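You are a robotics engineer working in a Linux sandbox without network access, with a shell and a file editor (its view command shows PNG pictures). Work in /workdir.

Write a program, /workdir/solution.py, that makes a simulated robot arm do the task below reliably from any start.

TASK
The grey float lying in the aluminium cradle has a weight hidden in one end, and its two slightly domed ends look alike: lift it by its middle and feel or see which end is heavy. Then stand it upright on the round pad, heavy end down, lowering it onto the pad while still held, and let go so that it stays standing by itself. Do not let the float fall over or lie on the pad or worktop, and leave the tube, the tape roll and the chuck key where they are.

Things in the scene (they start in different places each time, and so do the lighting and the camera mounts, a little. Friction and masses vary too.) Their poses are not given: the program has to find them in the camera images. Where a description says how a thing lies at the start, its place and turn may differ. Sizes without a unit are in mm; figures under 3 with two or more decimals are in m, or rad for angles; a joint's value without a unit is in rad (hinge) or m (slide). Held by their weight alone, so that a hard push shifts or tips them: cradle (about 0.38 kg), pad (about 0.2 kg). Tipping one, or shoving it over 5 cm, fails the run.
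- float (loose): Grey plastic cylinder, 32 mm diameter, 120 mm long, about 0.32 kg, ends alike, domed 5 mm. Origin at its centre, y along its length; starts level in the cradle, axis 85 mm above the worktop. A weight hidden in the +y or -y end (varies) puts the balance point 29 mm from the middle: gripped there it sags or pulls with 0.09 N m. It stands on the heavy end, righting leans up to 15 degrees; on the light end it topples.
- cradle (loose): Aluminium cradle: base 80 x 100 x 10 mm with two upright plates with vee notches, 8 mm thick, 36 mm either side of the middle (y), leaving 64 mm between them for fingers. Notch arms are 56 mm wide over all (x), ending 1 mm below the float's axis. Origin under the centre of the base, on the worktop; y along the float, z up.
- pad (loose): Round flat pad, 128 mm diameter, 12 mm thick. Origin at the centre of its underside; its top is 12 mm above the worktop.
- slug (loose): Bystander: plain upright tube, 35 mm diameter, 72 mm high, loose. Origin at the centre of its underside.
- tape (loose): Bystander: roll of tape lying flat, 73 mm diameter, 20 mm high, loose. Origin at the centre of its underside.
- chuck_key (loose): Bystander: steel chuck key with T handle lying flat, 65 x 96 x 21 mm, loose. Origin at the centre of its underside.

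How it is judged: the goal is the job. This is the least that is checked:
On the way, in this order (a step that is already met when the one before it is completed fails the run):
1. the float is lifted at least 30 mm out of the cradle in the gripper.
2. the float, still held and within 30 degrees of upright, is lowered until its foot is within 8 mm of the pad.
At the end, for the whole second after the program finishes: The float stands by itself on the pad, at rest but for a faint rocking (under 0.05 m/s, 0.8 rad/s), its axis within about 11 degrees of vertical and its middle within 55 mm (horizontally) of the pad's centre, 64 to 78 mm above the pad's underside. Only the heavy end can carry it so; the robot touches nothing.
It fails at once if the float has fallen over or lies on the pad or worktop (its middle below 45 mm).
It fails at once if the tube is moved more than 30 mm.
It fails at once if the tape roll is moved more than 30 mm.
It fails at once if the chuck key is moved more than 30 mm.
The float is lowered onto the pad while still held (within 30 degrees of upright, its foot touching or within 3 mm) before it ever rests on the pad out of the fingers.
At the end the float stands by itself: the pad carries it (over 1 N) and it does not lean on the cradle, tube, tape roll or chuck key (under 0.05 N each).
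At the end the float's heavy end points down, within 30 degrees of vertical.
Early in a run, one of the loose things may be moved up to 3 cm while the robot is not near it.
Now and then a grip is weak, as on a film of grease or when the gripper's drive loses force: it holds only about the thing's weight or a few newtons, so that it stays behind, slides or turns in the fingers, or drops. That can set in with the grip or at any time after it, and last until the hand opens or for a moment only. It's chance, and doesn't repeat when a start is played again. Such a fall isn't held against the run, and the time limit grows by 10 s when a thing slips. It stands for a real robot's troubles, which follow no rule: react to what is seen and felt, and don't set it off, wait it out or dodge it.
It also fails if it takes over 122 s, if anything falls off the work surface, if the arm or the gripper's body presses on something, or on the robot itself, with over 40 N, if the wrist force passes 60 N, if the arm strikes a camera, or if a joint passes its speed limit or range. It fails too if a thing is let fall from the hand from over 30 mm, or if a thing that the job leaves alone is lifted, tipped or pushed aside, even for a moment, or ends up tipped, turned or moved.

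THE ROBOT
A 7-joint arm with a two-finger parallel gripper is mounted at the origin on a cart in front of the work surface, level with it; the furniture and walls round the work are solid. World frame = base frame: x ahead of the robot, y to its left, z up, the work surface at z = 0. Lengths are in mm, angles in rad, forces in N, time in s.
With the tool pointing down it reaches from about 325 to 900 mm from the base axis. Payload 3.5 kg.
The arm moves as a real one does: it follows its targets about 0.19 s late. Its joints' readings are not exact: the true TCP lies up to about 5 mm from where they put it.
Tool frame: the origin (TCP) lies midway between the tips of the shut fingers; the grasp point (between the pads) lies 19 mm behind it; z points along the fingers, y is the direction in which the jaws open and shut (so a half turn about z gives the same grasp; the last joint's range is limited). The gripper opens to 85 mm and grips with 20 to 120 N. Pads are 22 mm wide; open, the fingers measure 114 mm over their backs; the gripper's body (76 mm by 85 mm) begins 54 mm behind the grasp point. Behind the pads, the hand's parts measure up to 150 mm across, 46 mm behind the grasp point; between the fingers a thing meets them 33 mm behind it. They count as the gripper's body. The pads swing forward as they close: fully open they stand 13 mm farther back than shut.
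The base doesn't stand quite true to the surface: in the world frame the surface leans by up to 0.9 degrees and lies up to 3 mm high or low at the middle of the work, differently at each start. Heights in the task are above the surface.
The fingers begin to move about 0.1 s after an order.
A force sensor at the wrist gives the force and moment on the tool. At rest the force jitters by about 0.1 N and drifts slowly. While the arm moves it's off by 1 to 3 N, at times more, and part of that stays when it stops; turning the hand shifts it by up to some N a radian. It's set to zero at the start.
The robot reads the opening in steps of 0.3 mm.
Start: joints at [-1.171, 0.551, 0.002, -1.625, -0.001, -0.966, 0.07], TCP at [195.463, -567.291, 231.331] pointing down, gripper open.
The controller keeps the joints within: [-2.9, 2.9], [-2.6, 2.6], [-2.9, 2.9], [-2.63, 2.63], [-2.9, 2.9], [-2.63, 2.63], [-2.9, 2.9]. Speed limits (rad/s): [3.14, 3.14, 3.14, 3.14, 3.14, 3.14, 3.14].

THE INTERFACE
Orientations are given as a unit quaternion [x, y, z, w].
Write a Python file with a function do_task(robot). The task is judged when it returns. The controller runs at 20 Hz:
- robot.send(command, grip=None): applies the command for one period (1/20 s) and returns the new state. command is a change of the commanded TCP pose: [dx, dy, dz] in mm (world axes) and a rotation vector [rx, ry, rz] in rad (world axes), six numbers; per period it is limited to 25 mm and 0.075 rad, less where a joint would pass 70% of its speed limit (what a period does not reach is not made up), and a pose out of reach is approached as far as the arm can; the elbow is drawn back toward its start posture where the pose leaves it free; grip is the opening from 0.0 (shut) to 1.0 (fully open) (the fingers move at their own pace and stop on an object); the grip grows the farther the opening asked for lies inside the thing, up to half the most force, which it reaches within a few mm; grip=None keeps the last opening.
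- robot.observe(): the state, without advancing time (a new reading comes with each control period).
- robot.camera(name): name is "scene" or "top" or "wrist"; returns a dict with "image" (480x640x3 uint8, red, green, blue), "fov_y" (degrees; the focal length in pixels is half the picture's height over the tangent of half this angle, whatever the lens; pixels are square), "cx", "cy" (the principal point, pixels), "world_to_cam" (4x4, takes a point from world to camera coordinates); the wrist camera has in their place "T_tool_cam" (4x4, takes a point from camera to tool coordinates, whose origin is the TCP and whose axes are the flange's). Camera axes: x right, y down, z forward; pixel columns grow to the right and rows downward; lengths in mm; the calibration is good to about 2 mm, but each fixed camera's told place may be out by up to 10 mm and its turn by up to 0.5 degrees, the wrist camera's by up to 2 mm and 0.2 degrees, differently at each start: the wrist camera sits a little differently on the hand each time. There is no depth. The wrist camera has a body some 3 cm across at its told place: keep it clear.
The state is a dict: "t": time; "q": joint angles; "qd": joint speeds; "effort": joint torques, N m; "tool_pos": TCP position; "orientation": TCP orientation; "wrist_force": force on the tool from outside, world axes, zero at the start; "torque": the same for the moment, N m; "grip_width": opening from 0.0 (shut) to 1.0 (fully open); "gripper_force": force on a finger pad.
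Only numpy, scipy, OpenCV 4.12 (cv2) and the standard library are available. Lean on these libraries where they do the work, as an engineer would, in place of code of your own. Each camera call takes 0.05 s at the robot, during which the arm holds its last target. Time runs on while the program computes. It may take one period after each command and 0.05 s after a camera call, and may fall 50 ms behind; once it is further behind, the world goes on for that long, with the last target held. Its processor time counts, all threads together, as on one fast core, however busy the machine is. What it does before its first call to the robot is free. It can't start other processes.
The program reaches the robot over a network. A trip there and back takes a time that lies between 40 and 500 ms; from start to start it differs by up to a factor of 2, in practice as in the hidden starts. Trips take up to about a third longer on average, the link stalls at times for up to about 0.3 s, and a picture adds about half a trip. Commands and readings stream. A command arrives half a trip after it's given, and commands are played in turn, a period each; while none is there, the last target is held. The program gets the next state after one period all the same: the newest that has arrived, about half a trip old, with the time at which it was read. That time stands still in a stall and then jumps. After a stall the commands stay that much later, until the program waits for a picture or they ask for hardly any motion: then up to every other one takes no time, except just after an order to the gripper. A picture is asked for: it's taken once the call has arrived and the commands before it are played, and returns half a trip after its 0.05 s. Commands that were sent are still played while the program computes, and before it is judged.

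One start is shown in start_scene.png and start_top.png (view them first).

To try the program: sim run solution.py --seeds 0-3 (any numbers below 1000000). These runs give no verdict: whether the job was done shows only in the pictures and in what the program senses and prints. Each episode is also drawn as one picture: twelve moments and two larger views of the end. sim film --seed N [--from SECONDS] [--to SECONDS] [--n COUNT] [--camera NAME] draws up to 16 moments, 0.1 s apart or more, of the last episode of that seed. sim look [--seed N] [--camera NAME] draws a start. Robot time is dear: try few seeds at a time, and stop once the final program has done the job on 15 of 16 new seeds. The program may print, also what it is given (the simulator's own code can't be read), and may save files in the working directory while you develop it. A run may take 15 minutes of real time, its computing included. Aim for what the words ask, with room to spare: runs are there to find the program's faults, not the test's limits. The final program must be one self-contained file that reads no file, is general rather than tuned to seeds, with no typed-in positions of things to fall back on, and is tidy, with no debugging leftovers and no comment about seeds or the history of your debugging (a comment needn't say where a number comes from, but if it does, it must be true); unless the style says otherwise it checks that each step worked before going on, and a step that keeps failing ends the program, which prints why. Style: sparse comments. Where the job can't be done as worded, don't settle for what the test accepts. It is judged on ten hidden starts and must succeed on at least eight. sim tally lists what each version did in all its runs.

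View /workdir/start_scene.png

View /workdir/start_top.png

```bash
cd /workdir; ls -la; sim --help; sim run --help; sim look --help; sim film --help; nproc; python3 -V
```

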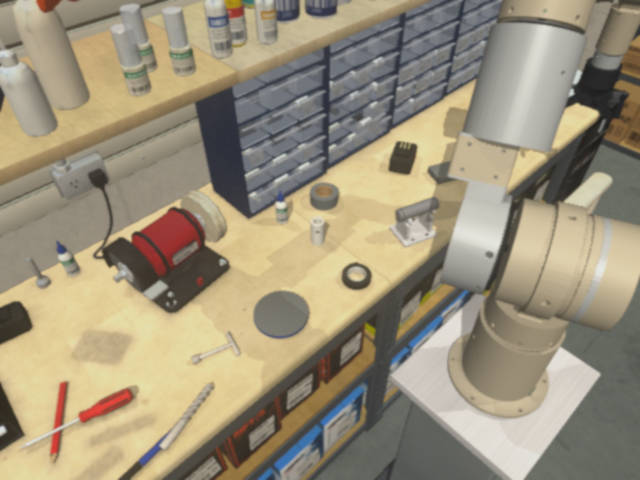

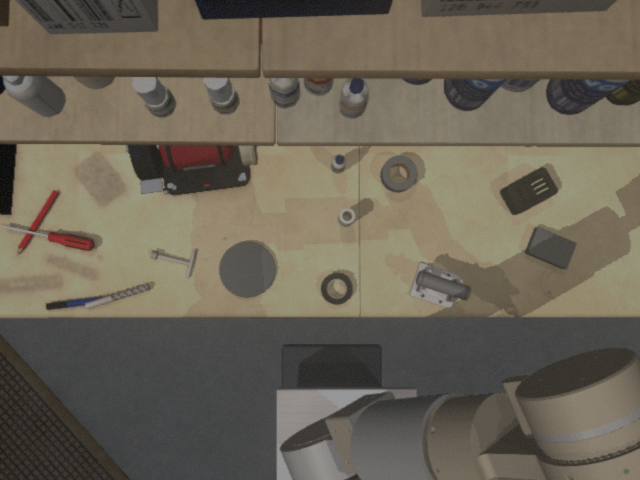

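```text
total 848
drwxr-xr-x  3 agent agent   4096 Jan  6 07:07 .
drwxr-xr-x 23 root  root    4096 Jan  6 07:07 ..
drwxr-xr-x  2 agent agent   4096 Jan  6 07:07 pics
-rw-r--r--  1 agent agent 417069 Jan  1  1970 start_scene.png
-rw-r--r--  1 agent agent 436502 Jan  1  1970 start_top.png
usage: sim [-h] {run,look,film,tally} ...

positional arguments:
  {run,look,film,tally}

options:
  -h, --help            show this help message and exit
usage: sim run [-h] [--seeds SEEDS] [--film] program

positional arguments:
  program

options:
  -h, --help     show this help message and exit
  --seeds SEEDS
  --film
usage: sim look [-h] [--seed SEED] [--camera CAMERA]

options:
  -h, --help       show this help message and exit
  --seed SEED
  --camera CAMERA
usage: sim film [-h] [--seed SEED] [--from START] [--to STOP] [--n N]
                [--camera CAMERA]

options:
  -h, --help       show this help message and exit
  --seed SEED
  --from START
  --to STOP
  --n N
  --camera CAMERA
4
Python 3.13.15
```

```bash
cd /workdir; for s in 1 2 3 4 5 6; do for c in top scene; do sim look --seed $s --camera $c; done; done; sim look --seed 1 --camera wrist; ls pics
```

```text
picture: /workdir/pics/look_1.png
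picture: /workdir/pics/look_2.png
picture: /workdir/pics/look_3.png
picture: /workdir/pics/look_4.png
picture: /workdir/pics/look_5.png
picture: /workdir/pics/look_6.png
picture: /workdir/pics/look_7.png
picture: /workdir/pics/look_8.png
picture: /workdir/pics/look_9.png
picture: /workdir/pics/look_10.png
picture: /workdir/pics/look_11.png
picture: /workdir/pics/look_12.png
picture: /workdir/pics/look_13.png
look_1.png
look_10.png
look_11.png
look_12.png
look_13.png
look_2.png
look_3.png
look_4.png
look_5.png
look_6.png
look_7.png
look_8.png
look_9.png
```

```bash
cd /workdir; cat > mont.py <<'E'
import sys,cv2,numpy as np
out,n=sys.argv[1],int(sys.argv[2]); ims=[cv2.imread(f) for f in sys.argv[3:]]
while len(ims)%n: ims.append(ims[0]*0)
cv2.imwrite(out,np.vstack([np.hstack(ims[i:i+n]) for i in range(0,len(ims),n)]))
E
python3 mont.py m1.png 3 pics/look_{1,3,5,7,9,11}.png; python3 mont.py m2.png 3 pics/look_{2,4,6,8,10,12}.png
```

View /workdir/m1.png

View /workdir/m2.png

View /workdir/pics/look_13.png

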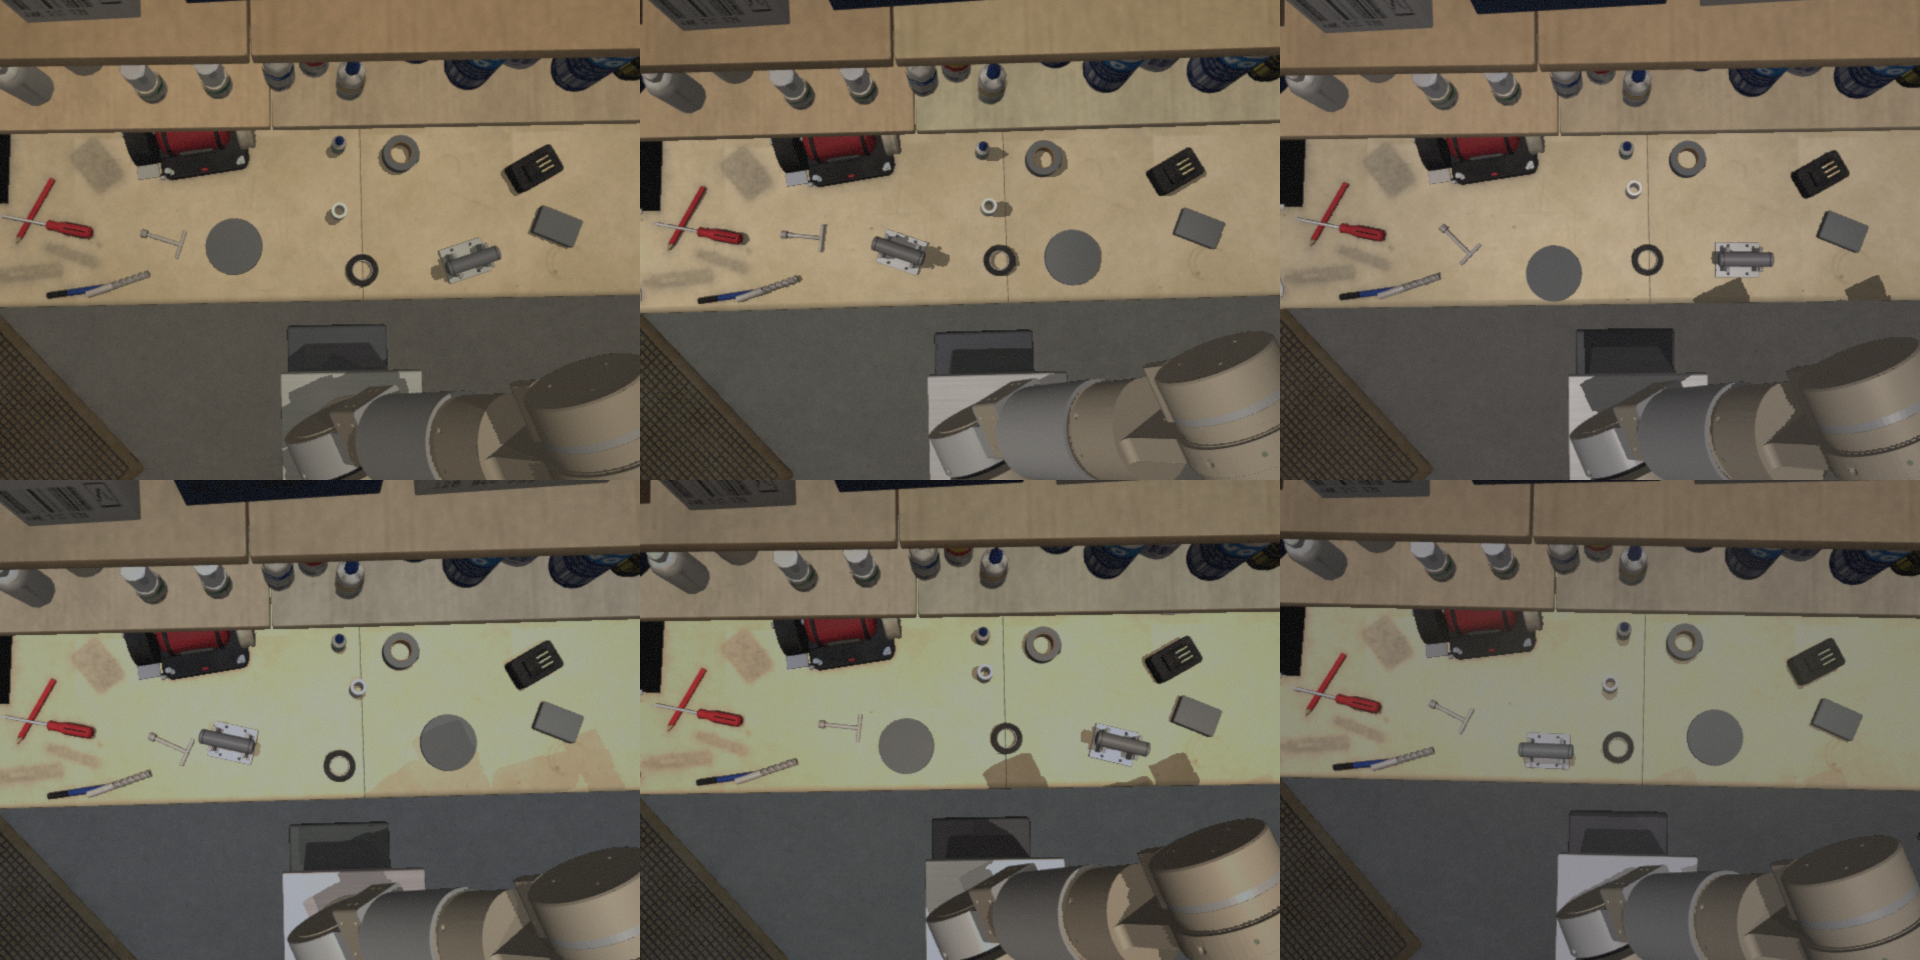

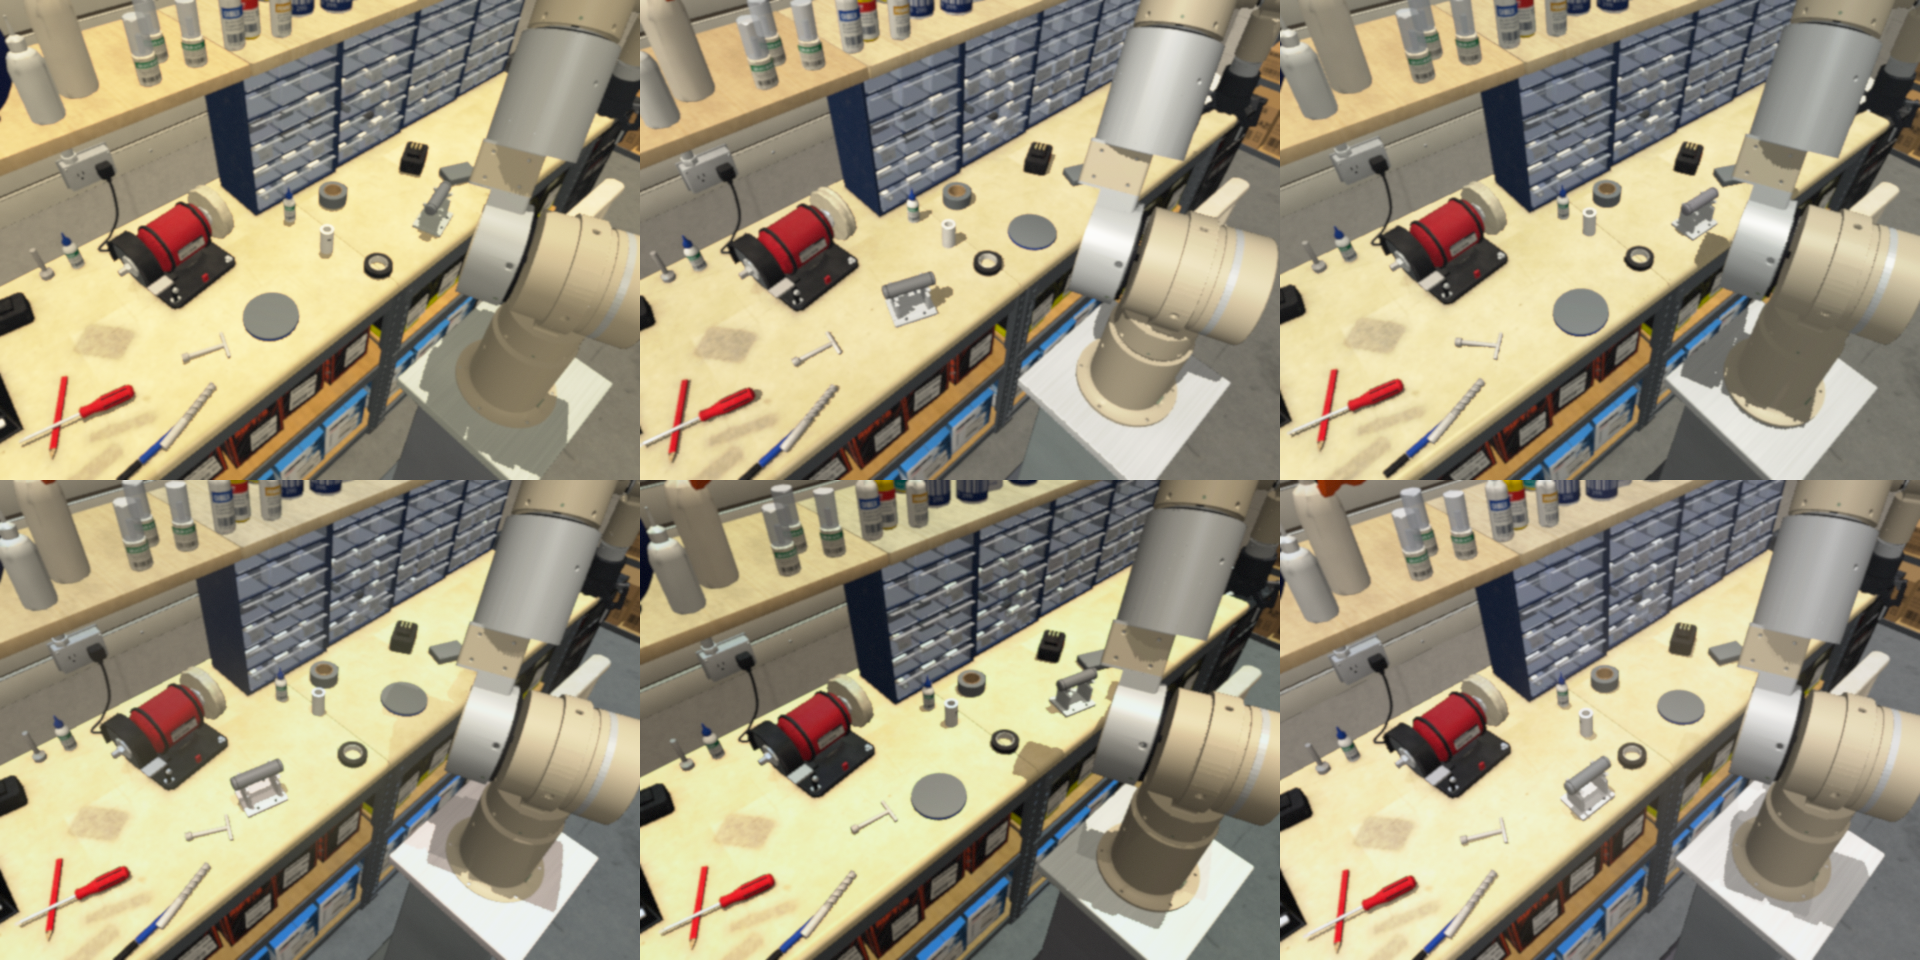

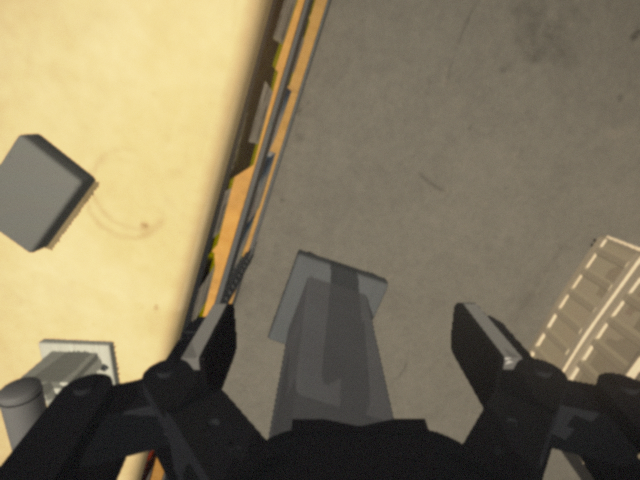

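```bash
cd /workdir; mkdir -p d; cat > probe.py <<'E'
import numpy as np, pickle, cv2
from scipy.spatial.transform import Rotation as R
np.set_printoptions(precision=3,suppress=True,linewidth=150)
def do_task(robot):
    log=[];pics=[]
    s=robot.observe(); print(s)
    def pic(n):
        c=robot.camera(n); pics.append((n,c,robot.observe())); return c
    for n in ('top','scene','wrist'):
        c=pic(n); print(n,{k:v for k,v in c.items() if k!='image'}, robot.observe()['t'])
    P=[np.array(s['tool_pos']),R.from_quat(s['orientation'])]
    print(P[1].as_matrix())
    def go(p,r,T,g=None):
        n=int(T*20); p0,r0=P; rv=(r*r0.inv()).as_rotvec(); u0=0
        for i in range(1,n+1):
            u=i/n;u=u*u*(3-2*u)
            log.append(robot.send(list((p-p0)*(u-u0))+list(rv*(u-u0)),g)); u0=u
        P[:]=p,r
        for i in range(15): log.append(robot.send([0]*6,g))
        s=log[-1]; print(s['t'],np.array(s['q']),np.array(s['tool_pos'])-p,np.array(s['wrist_force']),np.array(s['torque']))
    c=pics[0][1]; W=np.linalg.inv(np.array(c['world_to_cam'])); f=240/np.tan(np.radians(c['fov_y'])/2)
    def bp(u,v,z):
        d=W[:3,:3]@[(u-c['cx'])/f,(v-c['cy'])/f,1]; return W[:3,3]+d*(z-W[2,3])/d[2]
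    fl=bp(473,260,85); pad=bp(234,246,12); print(fl,pad)
    r0=P[1]; r1=R.from_euler('z',1.171)*r0
    go(np.r_[fl[:2],230],r1,2.5); pic('wrist')
    r2=R.from_euler('z',0.4)*r0
    go(np.r_[fl[:2],180],r2,2); pic('wrist');pic('top');pic('scene')
    go(np.r_[fl[:2],180],R.from_euler('x',0.5)*r2,1.5); pic('wrist')
    go(np.r_[pad[:2],230],r1,2.5); pic('wrist');pic('top');pic('scene')
    pickle.dump((log,pics),open('d/probe.pkl','wb'))
    for i,(n,c,s) in enumerate(pics): cv2.imwrite(f'd/p{i}.png',c['image'][...,::-1])
E
sim run probe.py --seeds 1; python3 mont.py m1.png 3 d/p{3,4,7,8,6,10}.png
```

View /workdir/m1.png

```text
seed 1: ran (21.31 s, 0.11 s of it while the program computed)
  peaks (forces smoothed over 0.04 s; joint_speed as a share of its limit): {'wrist_N': 0.72, 'joint_speed': 0.28}
  printed:
    {'t': 0.0, 'q': array([-1.171,  0.56 ,  0.003, -1.63 , -0.   , -0.966,  0.07 ]), 'qd': array([-0.005, -0.002,  0.003,  0.004,  0.002,  0.003,  0.002]), 'effort': array([  0.666, -65.881,  -5.309,  17.1  ,  -1.125,  -0.077,   0.045]), 'tool_pos': array([ 194.776, -563.278,  224.185]), 'orientation': array([ 0.814, -0.58 , -0.006, -0.004]), 'wrist_force': array([0., 0., 0.]), 'torque': array([ 0.006, -0.014,  0.004]), 'gripper_force': 0.0, 'grip_width': 0.9999999999999999}
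    top {'fov_y': 42.83555583663142, 'cx': 318.2237050901772, 'cy': 237.67807127055835, 'world_to_cam': array([[  -0.019,   -1.   ,    0.004,   89.15 ],
           [  -1.   ,    0.019,   -0.025,  445.785],
           [   0.025,   -0.005,   -1.   , 1375.59 ],
           [   0.   ,    0.   ,    0.   ,    1.   ]])} 0.5083
    scene {'fov_y': 52.566495038176726, 'cx': 311.74973848553947, 'cy': 246.5566994713017, 'world_to_cam': array([[ -0.661,  -0.75 ,   0.003, 397.377],
           [ -0.55 ,   0.483,  -0.682, 273.326],
           [  0.51 ,  -0.452,  -0.732, 985.07 ],
           [  0.   ,   0.   ,   0.   ,   1.   ]])} 1.1417
    wrist {'fov_y': 65.99697741595602, 'cx': 322.34868459179046, 'cy': 235.12025433025923, 'T_tool_cam': array([[  -0.001,   -0.955,   -0.296,   75.39 ],
           [   1.   ,   -0.001,    0.   ,  -10.082],
           [  -0.   ,   -0.296,    0.955, -142.673],
           [   0.   ,    0.   ,    0.   ,    1.   ]])} 1.8
    [[ 0.326 -0.945 -0.004]
     [-0.945 -0.326  0.014]
     [-0.014 -0.001 -1.   ]]
    [ 391.685 -247.25    85.   ] [432.154 269.993  12.   ]
    5.1833 [-0.585  0.308  0.131 -2.013 -0.055 -0.822 -0.353] [ 0.264 -4.783  7.268] [0.693 1.582 0.188] [ 0.045 -0.013  0.028]
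    8.675 [-0.368  0.458 -0.152 -1.979  0.103 -0.711  0.251] [ 0.99  -4.077  7.525] [ 0.439  0.548 -0.128] [ 0.013 -0.016  0.004]
    13.2833 [-0.81   0.589  0.098 -1.758  0.339 -1.156 -0.074] [ 0.482 -4.311  6.633] [ 0.74   0.353 -0.534] [-0.359 -0.022  0.006]
    17.35 [ 0.501  0.361  0.169 -1.925 -0.074 -0.86   0.777] [-0.513 -5.863  7.435] [ 0.729  1.569 -0.541] [0.048 0.006 0.036]
seed 1 drawn, picture: /workdir/pics/film_1_1.png
1 run
```

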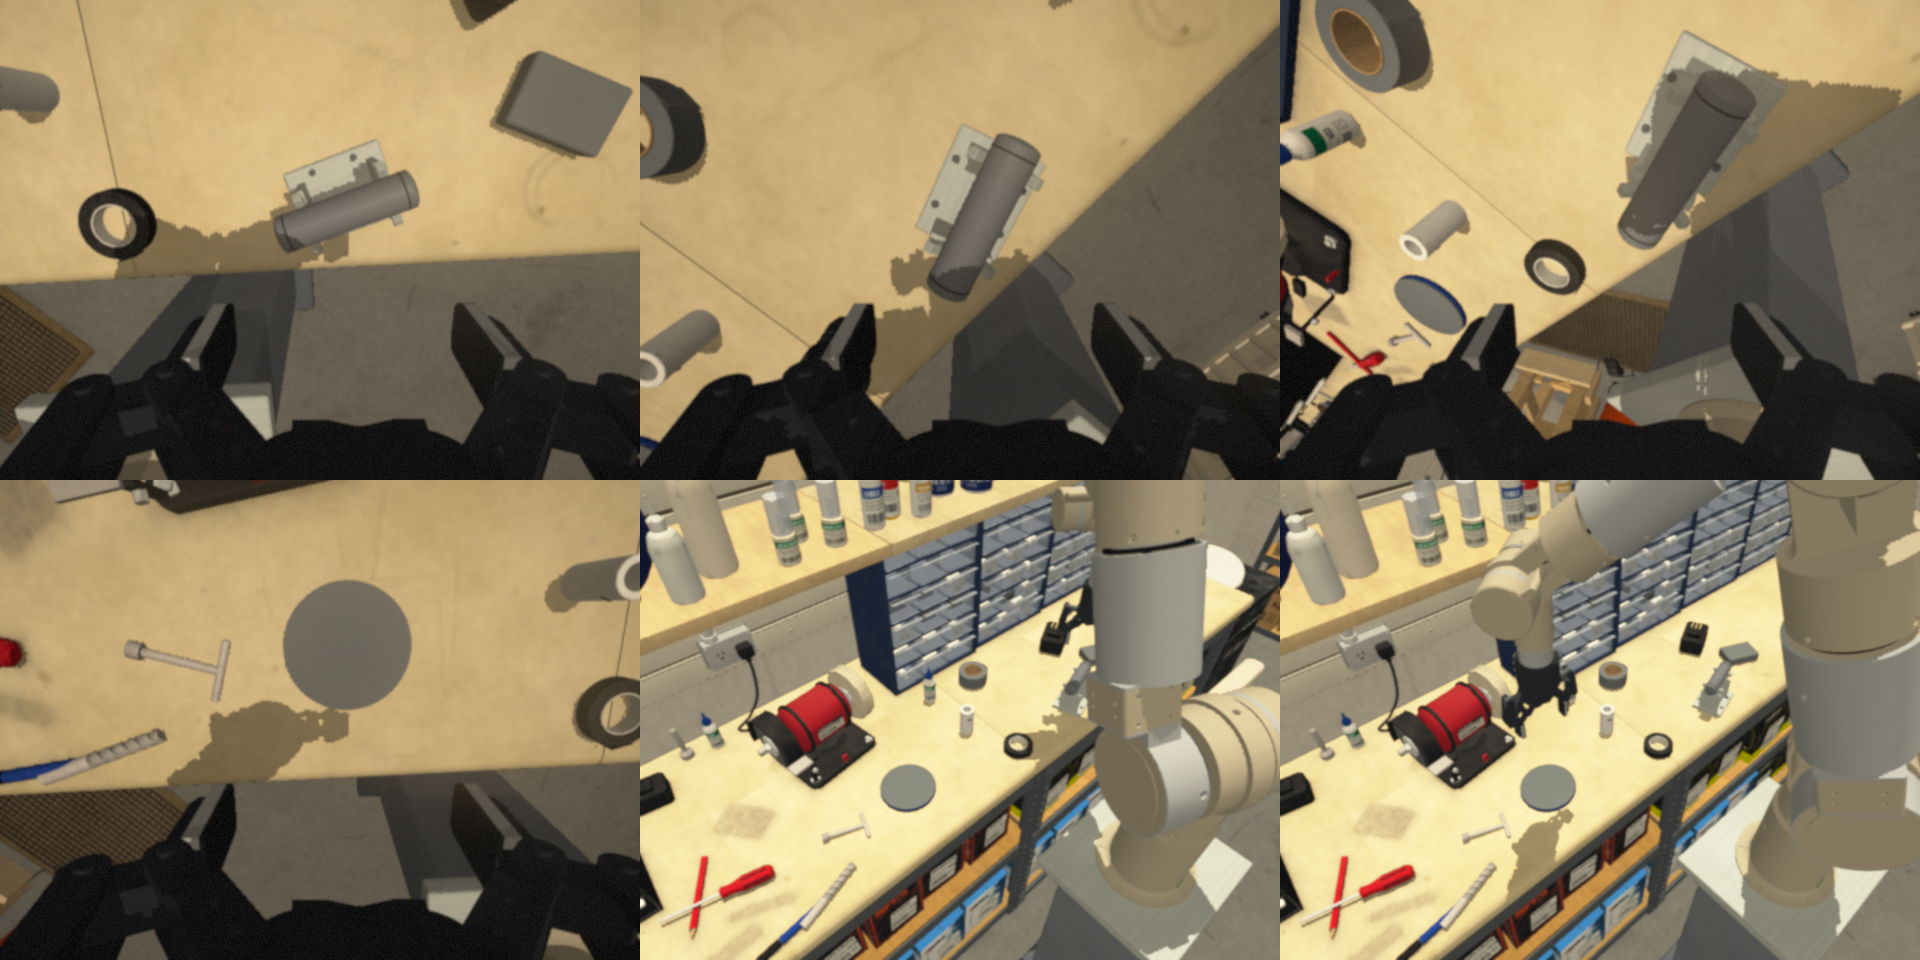

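```bash
cd /workdir; cat > fk.py <<'E'
import numpy as np,pickle
from scipy.spatial.transform import Rotation as R
from scipy.optimize import least_squares
np.set_printoptions(precision=3,suppress=True,linewidth=170)
log,pics=pickle.load(open('d/probe.pkl','rb'))
for n,c,s in pics[:3]: print(s['t'],s['tool_pos'],s['q'])
for s in log[:14]+log[45:66]: print(round(s['t'],3),s['tool_pos'],s['wrist_force'],s['torque'])
Q=np.array([s['q'] for s in log]);P=np.array([s['tool_pos'] for s in log]);O=R.from_quat([s['orientation'] for s in log])
import itertools
best=[]
for sg in itertools.product([1,-1],repeat=7):
    r=R.identity(len(Q))
    for i,a in enumerate('zyzyzyz'): r=r*R.from_euler(a,sg[i]*Q[:,i])
    e=(r.inv()*O); best.append(((e*e.mean().inv()).magnitude().mean(),sg,e.mean().as_rotvec()))
best.sort(key=lambda b:b[0]);print(best[:3])
sg=best[0][1]
r=R.identity(len(Q));A=[np.tile(np.eye(3),(len(Q),1,1))]
for i,a in enumerate('zyzyzyz'): r=r*R.from_euler(a,sg[i]*Q[:,i]);A.append(r.as_matrix())
cols=[(0,2),(1,0),(2,0),(2,1),(2,2),(3,1),(4,0),(4,2),(5,1),(6,0),(6,2),(7,0),(7,1)]
M=np.stack([A[i][:,:,j].ravel() for i,j in cols],1)
x=np.linalg.lstsq(M,P.ravel(),rcond=None)[0];print(list(zip(cols,x.round(1))),np.abs(M@x-P.ravel()).max())
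E
python3 fk.py
```

View /workdir/pics/film_1_1.png

```text
0.5083 [ 194.901 -563.223  224.146] [-1.171  0.56   0.003 -1.63   0.    -0.966  0.07 ]
1.1417 [ 194.918 -563.211  224.119] [-1.171  0.56   0.003 -1.63   0.    -0.966  0.07 ]
1.8 [ 194.912 -563.212  224.126] [-1.171  0.56   0.003 -1.63   0.    -0.966  0.07 ]
1.85 [ 194.912 -563.22   224.138] [0.194 0.183 0.084] [ 0.014 -0.     0.005]
1.9 [ 194.918 -563.219  224.138] [ 0.328  0.129 -0.06 ] [-0.008 -0.023  0.004]
1.95 [ 194.916 -563.22   224.136] [ 0.205  0.167 -0.099] [-0.002 -0.006 -0.005]
2.125 [ 194.914 -563.221  224.133] [ 0.225  0.071 -0.024] [ 0.01  -0.018 -0.002]
2.15 [ 194.914 -563.231  224.144] [ 0.106  0.14  -0.064] [ 0.013 -0.024 -0.001]
2.2 [ 194.924 -563.216  224.137] [ 0.179  0.083 -0.038] [ 0.015 -0.012 -0.002]
2.25 [ 194.921 -563.226  224.147] [ 0.129  0.069 -0.047] [ 0.003 -0.006 -0.008]
2.325 [ 194.914 -563.223  224.141] [ 0.171  0.079 -0.053] [ 0.011 -0.02   0.011]
2.375 [ 194.918 -563.205  224.125] [ 0.175  0.158 -0.14 ] [ 0.022 -0.017 -0.004]
2.425 [ 194.909 -563.218  224.131] [ 0.295  0.092 -0.168] [ 0.007 -0.012 -0.003]
2.458 [ 194.916 -563.216  224.138] [ 0.086  0.15  -0.035] [ 0.008 -0.002 -0.007]
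2.458 [ 194.916 -563.216  224.138] [ 0.086  0.15  -0.035] [ 0.008 -0.002 -0.007]
2.492 [ 194.916 -563.217  224.141] [ 0.124  0.235 -0.059] [ 0.002 -0.006 -0.019]
2.542 [ 194.944 -563.167  224.287] [ 0.011  0.12  -0.393] [-0.003 -0.011 -0.006]
4.233 [ 338.437 -339.043  236.518] [ 1.134  0.64  -0.641] [ 0.021 -0.031  0.028]
4.267 [ 341.911 -333.411  236.635] [1.647 0.766 0.008] [ 0.024 -0.019  0.038]
4.317 [ 347.019 -325.177  236.822] [ 1.547  0.806 -0.416] [ 0.028 -0.013  0.021]
4.367 [ 351.939 -317.221  236.977] [1.588 0.861 1.604] [ 0.041 -0.018  0.018]
4.417 [ 356.668 -309.574  237.143] [1.154 1.002 0.456] [ 0.019 -0.026  0.022]
4.433 [ 358.197 -307.109  237.2  ] [0.816 1.028 0.462] [ 0.035 -0.027  0.016]
4.483 [ 362.616 -299.906  237.328] [0.691 1.688 0.291] [ 0.01  -0.016  0.009]
4.533 [ 366.816 -293.118  237.464] [1.354 1.586 0.297] [ 0.051 -0.011  0.025]
4.583 [ 370.749 -286.795  237.49 ] [1.215 0.955 0.683] [ 0.044 -0.01   0.04 ]
4.625 [ 373.778 -281.891  237.422] [1.881 1.378 0.085] [ 0.035 -0.022  0.021]
4.675 [ 377.12  -276.426  237.306] [ 1.135  0.66  -0.489] [ 0.035 -0.016  0.039]
4.725 [ 380.165 -271.436  237.221] [1.123 1.356 0.466] [ 0.041 -0.017  0.028]
4.817 [ 384.891 -263.707  237.118] [ 0.607  1.654 -0.246] [ 0.046 -0.009  0.023]
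4.867 [ 387.263 -260.114  237.101] [ 1.007  1.809 -0.091] [ 0.04  -0.018  0.031]
4.925 [ 389.466 -256.691  237.115] [ 0.923  1.927 -0.498] [ 0.053 -0.052  0.021]
4.975 [ 390.329 -254.736  237.206] [0.692 1.401 0.192] [ 0.046 -0.018  0.017]
5.025 [ 390.743 -253.401  237.24 ] [ 0.554  1.442 -0.063] [0.051 0.013 0.03 ]
5.075 [ 391.19  -252.613  237.275] [ 0.512  1.759 -0.11 ] [ 0.038 -0.016  0.049]
5.133 [ 391.673 -252.211  237.313] [0.918 1.622 0.071] [ 0.015 -0.016  0.034]
5.183 [ 391.949 -252.033  237.268] [0.693 1.582 0.188] [ 0.045 -0.013  0.028]
6.017 [ 392.412 -251.225  237.129] [ 0.641  1.603 -0.039] [ 0.014 -0.013  0.02 ]
[(np.float64(2.0083475506606736e-16), (1, 1, 1, -1, 1, -1, 1), array([-0.   ,  0.   ,  3.141])), (np.float64(0.17367968765317052), (1, 1, -1, -1, 1, -1, 1), array([0.013, 0.022, 3.057])), (np.float64(0.2584121454103108), (1, 1, 1, -1, -1, -1, 1), array([-0.011, -0.245, -3.03 ]))]
[((0, 2), np.float64(343.9)), ((1, 0), np.float64(-0.0)), ((2, 0), np.float64(0.0)), ((2, 1), np.float64(117.3)), ((2, 2), np.float64(526.5)), ((3, 1), np.float64(-94.3)), ((4, 0), np.float64(-0.0)), ((4, 2), np.float64(392.1)), ((5, 1), np.float64(-64.3)), ((6, 0), np.float64(0.0)), ((6, 2), np.float64(337.9)), ((7, 0), np.float64(0.0)), ((7, 1), np.float64(-0.0))] 6.252776074688882e-13
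```

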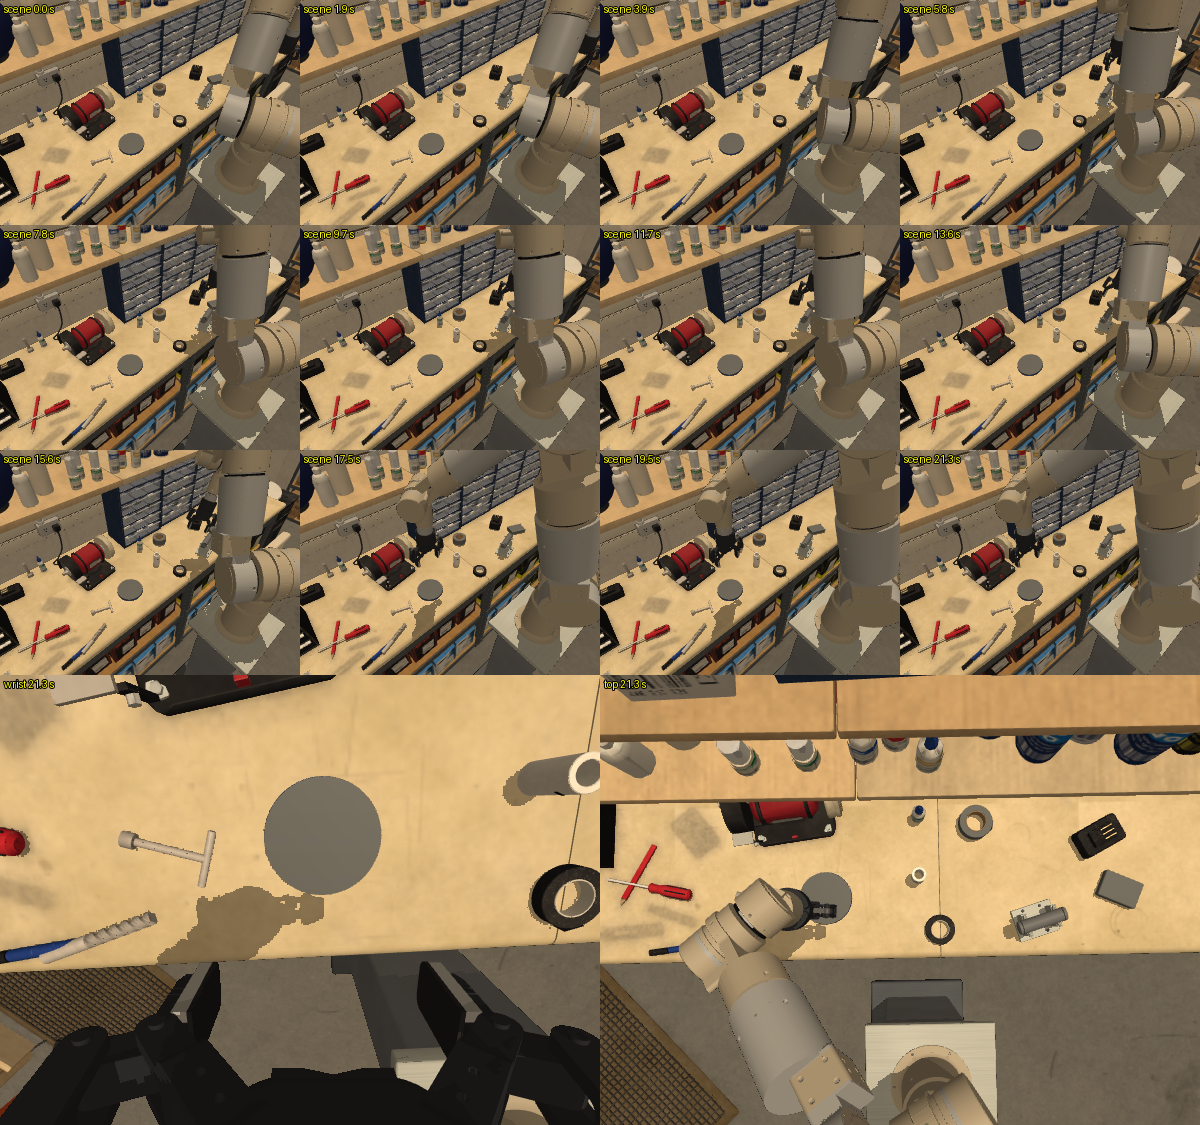

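```bash
cd /workdir; cat > z.py <<'E'
import cv2,numpy as np
a=cv2.imread('d/p3.png')[110:290,250:450];b=cv2.imread('d/p4.png')[120:300,240:440];c=cv2.imread('d/p0.png')[230:290,435:502]
cv2.imwrite('m1.png',np.hstack([cv2.resize(x,(600,540),interpolation=cv2.INTER_CUBIC) for x in (a,b,c)]))
for f,y0,y1 in (('d/p0.png',285,320),('d/p3.png',240,295),('d/p8.png',275,330)):
    im=cv2.imread(f).astype(float);g=cv2.GaussianBlur(im[...,2]-im[...,0],(0,0),1.5)
    xs=np.arange(5,640,20);d=np.diff(g[y0:y1,xs],axis=0);k=d.argmin(0).clip(1,len(d)-2);i=np.arange(len(xs))
    y=k+.5*(d[k-1,i]-d[k+1,i])/(d[k-1,i]-2*d[k,i]+d[k+1,i]);p=np.polyfit(xs,y,1);print((y-np.polyval(p,xs)).round(1))
E
python3 z.py; for s in $(seq 7 30); do sim look --seed $s --camera top; done | tail -1
```

View /workdir/m1.png

```text
[  3.3   3.3   3.  -12.8 -15.5   2.6   2.6   2.3   2.1   2.2   1.8   1.9
   1.4   1.5   1.5   1.    1.1   0.8   0.7   0.7   0.3   0.3  -0.   -0.1
  -0.1  -0.4  -0.5  -0.7  -0.9  -0.8  -1.1  -1.2]
[  2.3   2.6   2.7   2.5   2.4   2.3 -32.    2.1   1.9   1.8   2.3   2.
   1.9   1.7   1.5   1.3   0.8   0.7   0.6   0.6   0.5   0.3   0.2   0.2
   0.2  -0.   -0.1  -0.3  -0.6  -0.6  -0.8  -1. ]
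[-11.7 -14.7 -17.7 -21.1  10.    9.3   9.    8.    7.    6.9   6.5   6.
   5.3   5.1   4.4   3.9   3.2   2.7   2.4   1.8   1.3   0.5  -0.   -0.6
  -1.1  -2.   -2.6  -3.1  -3.8  -4.2  -4.9  -5.5]
picture: /workdir/pics/look_37.png
```

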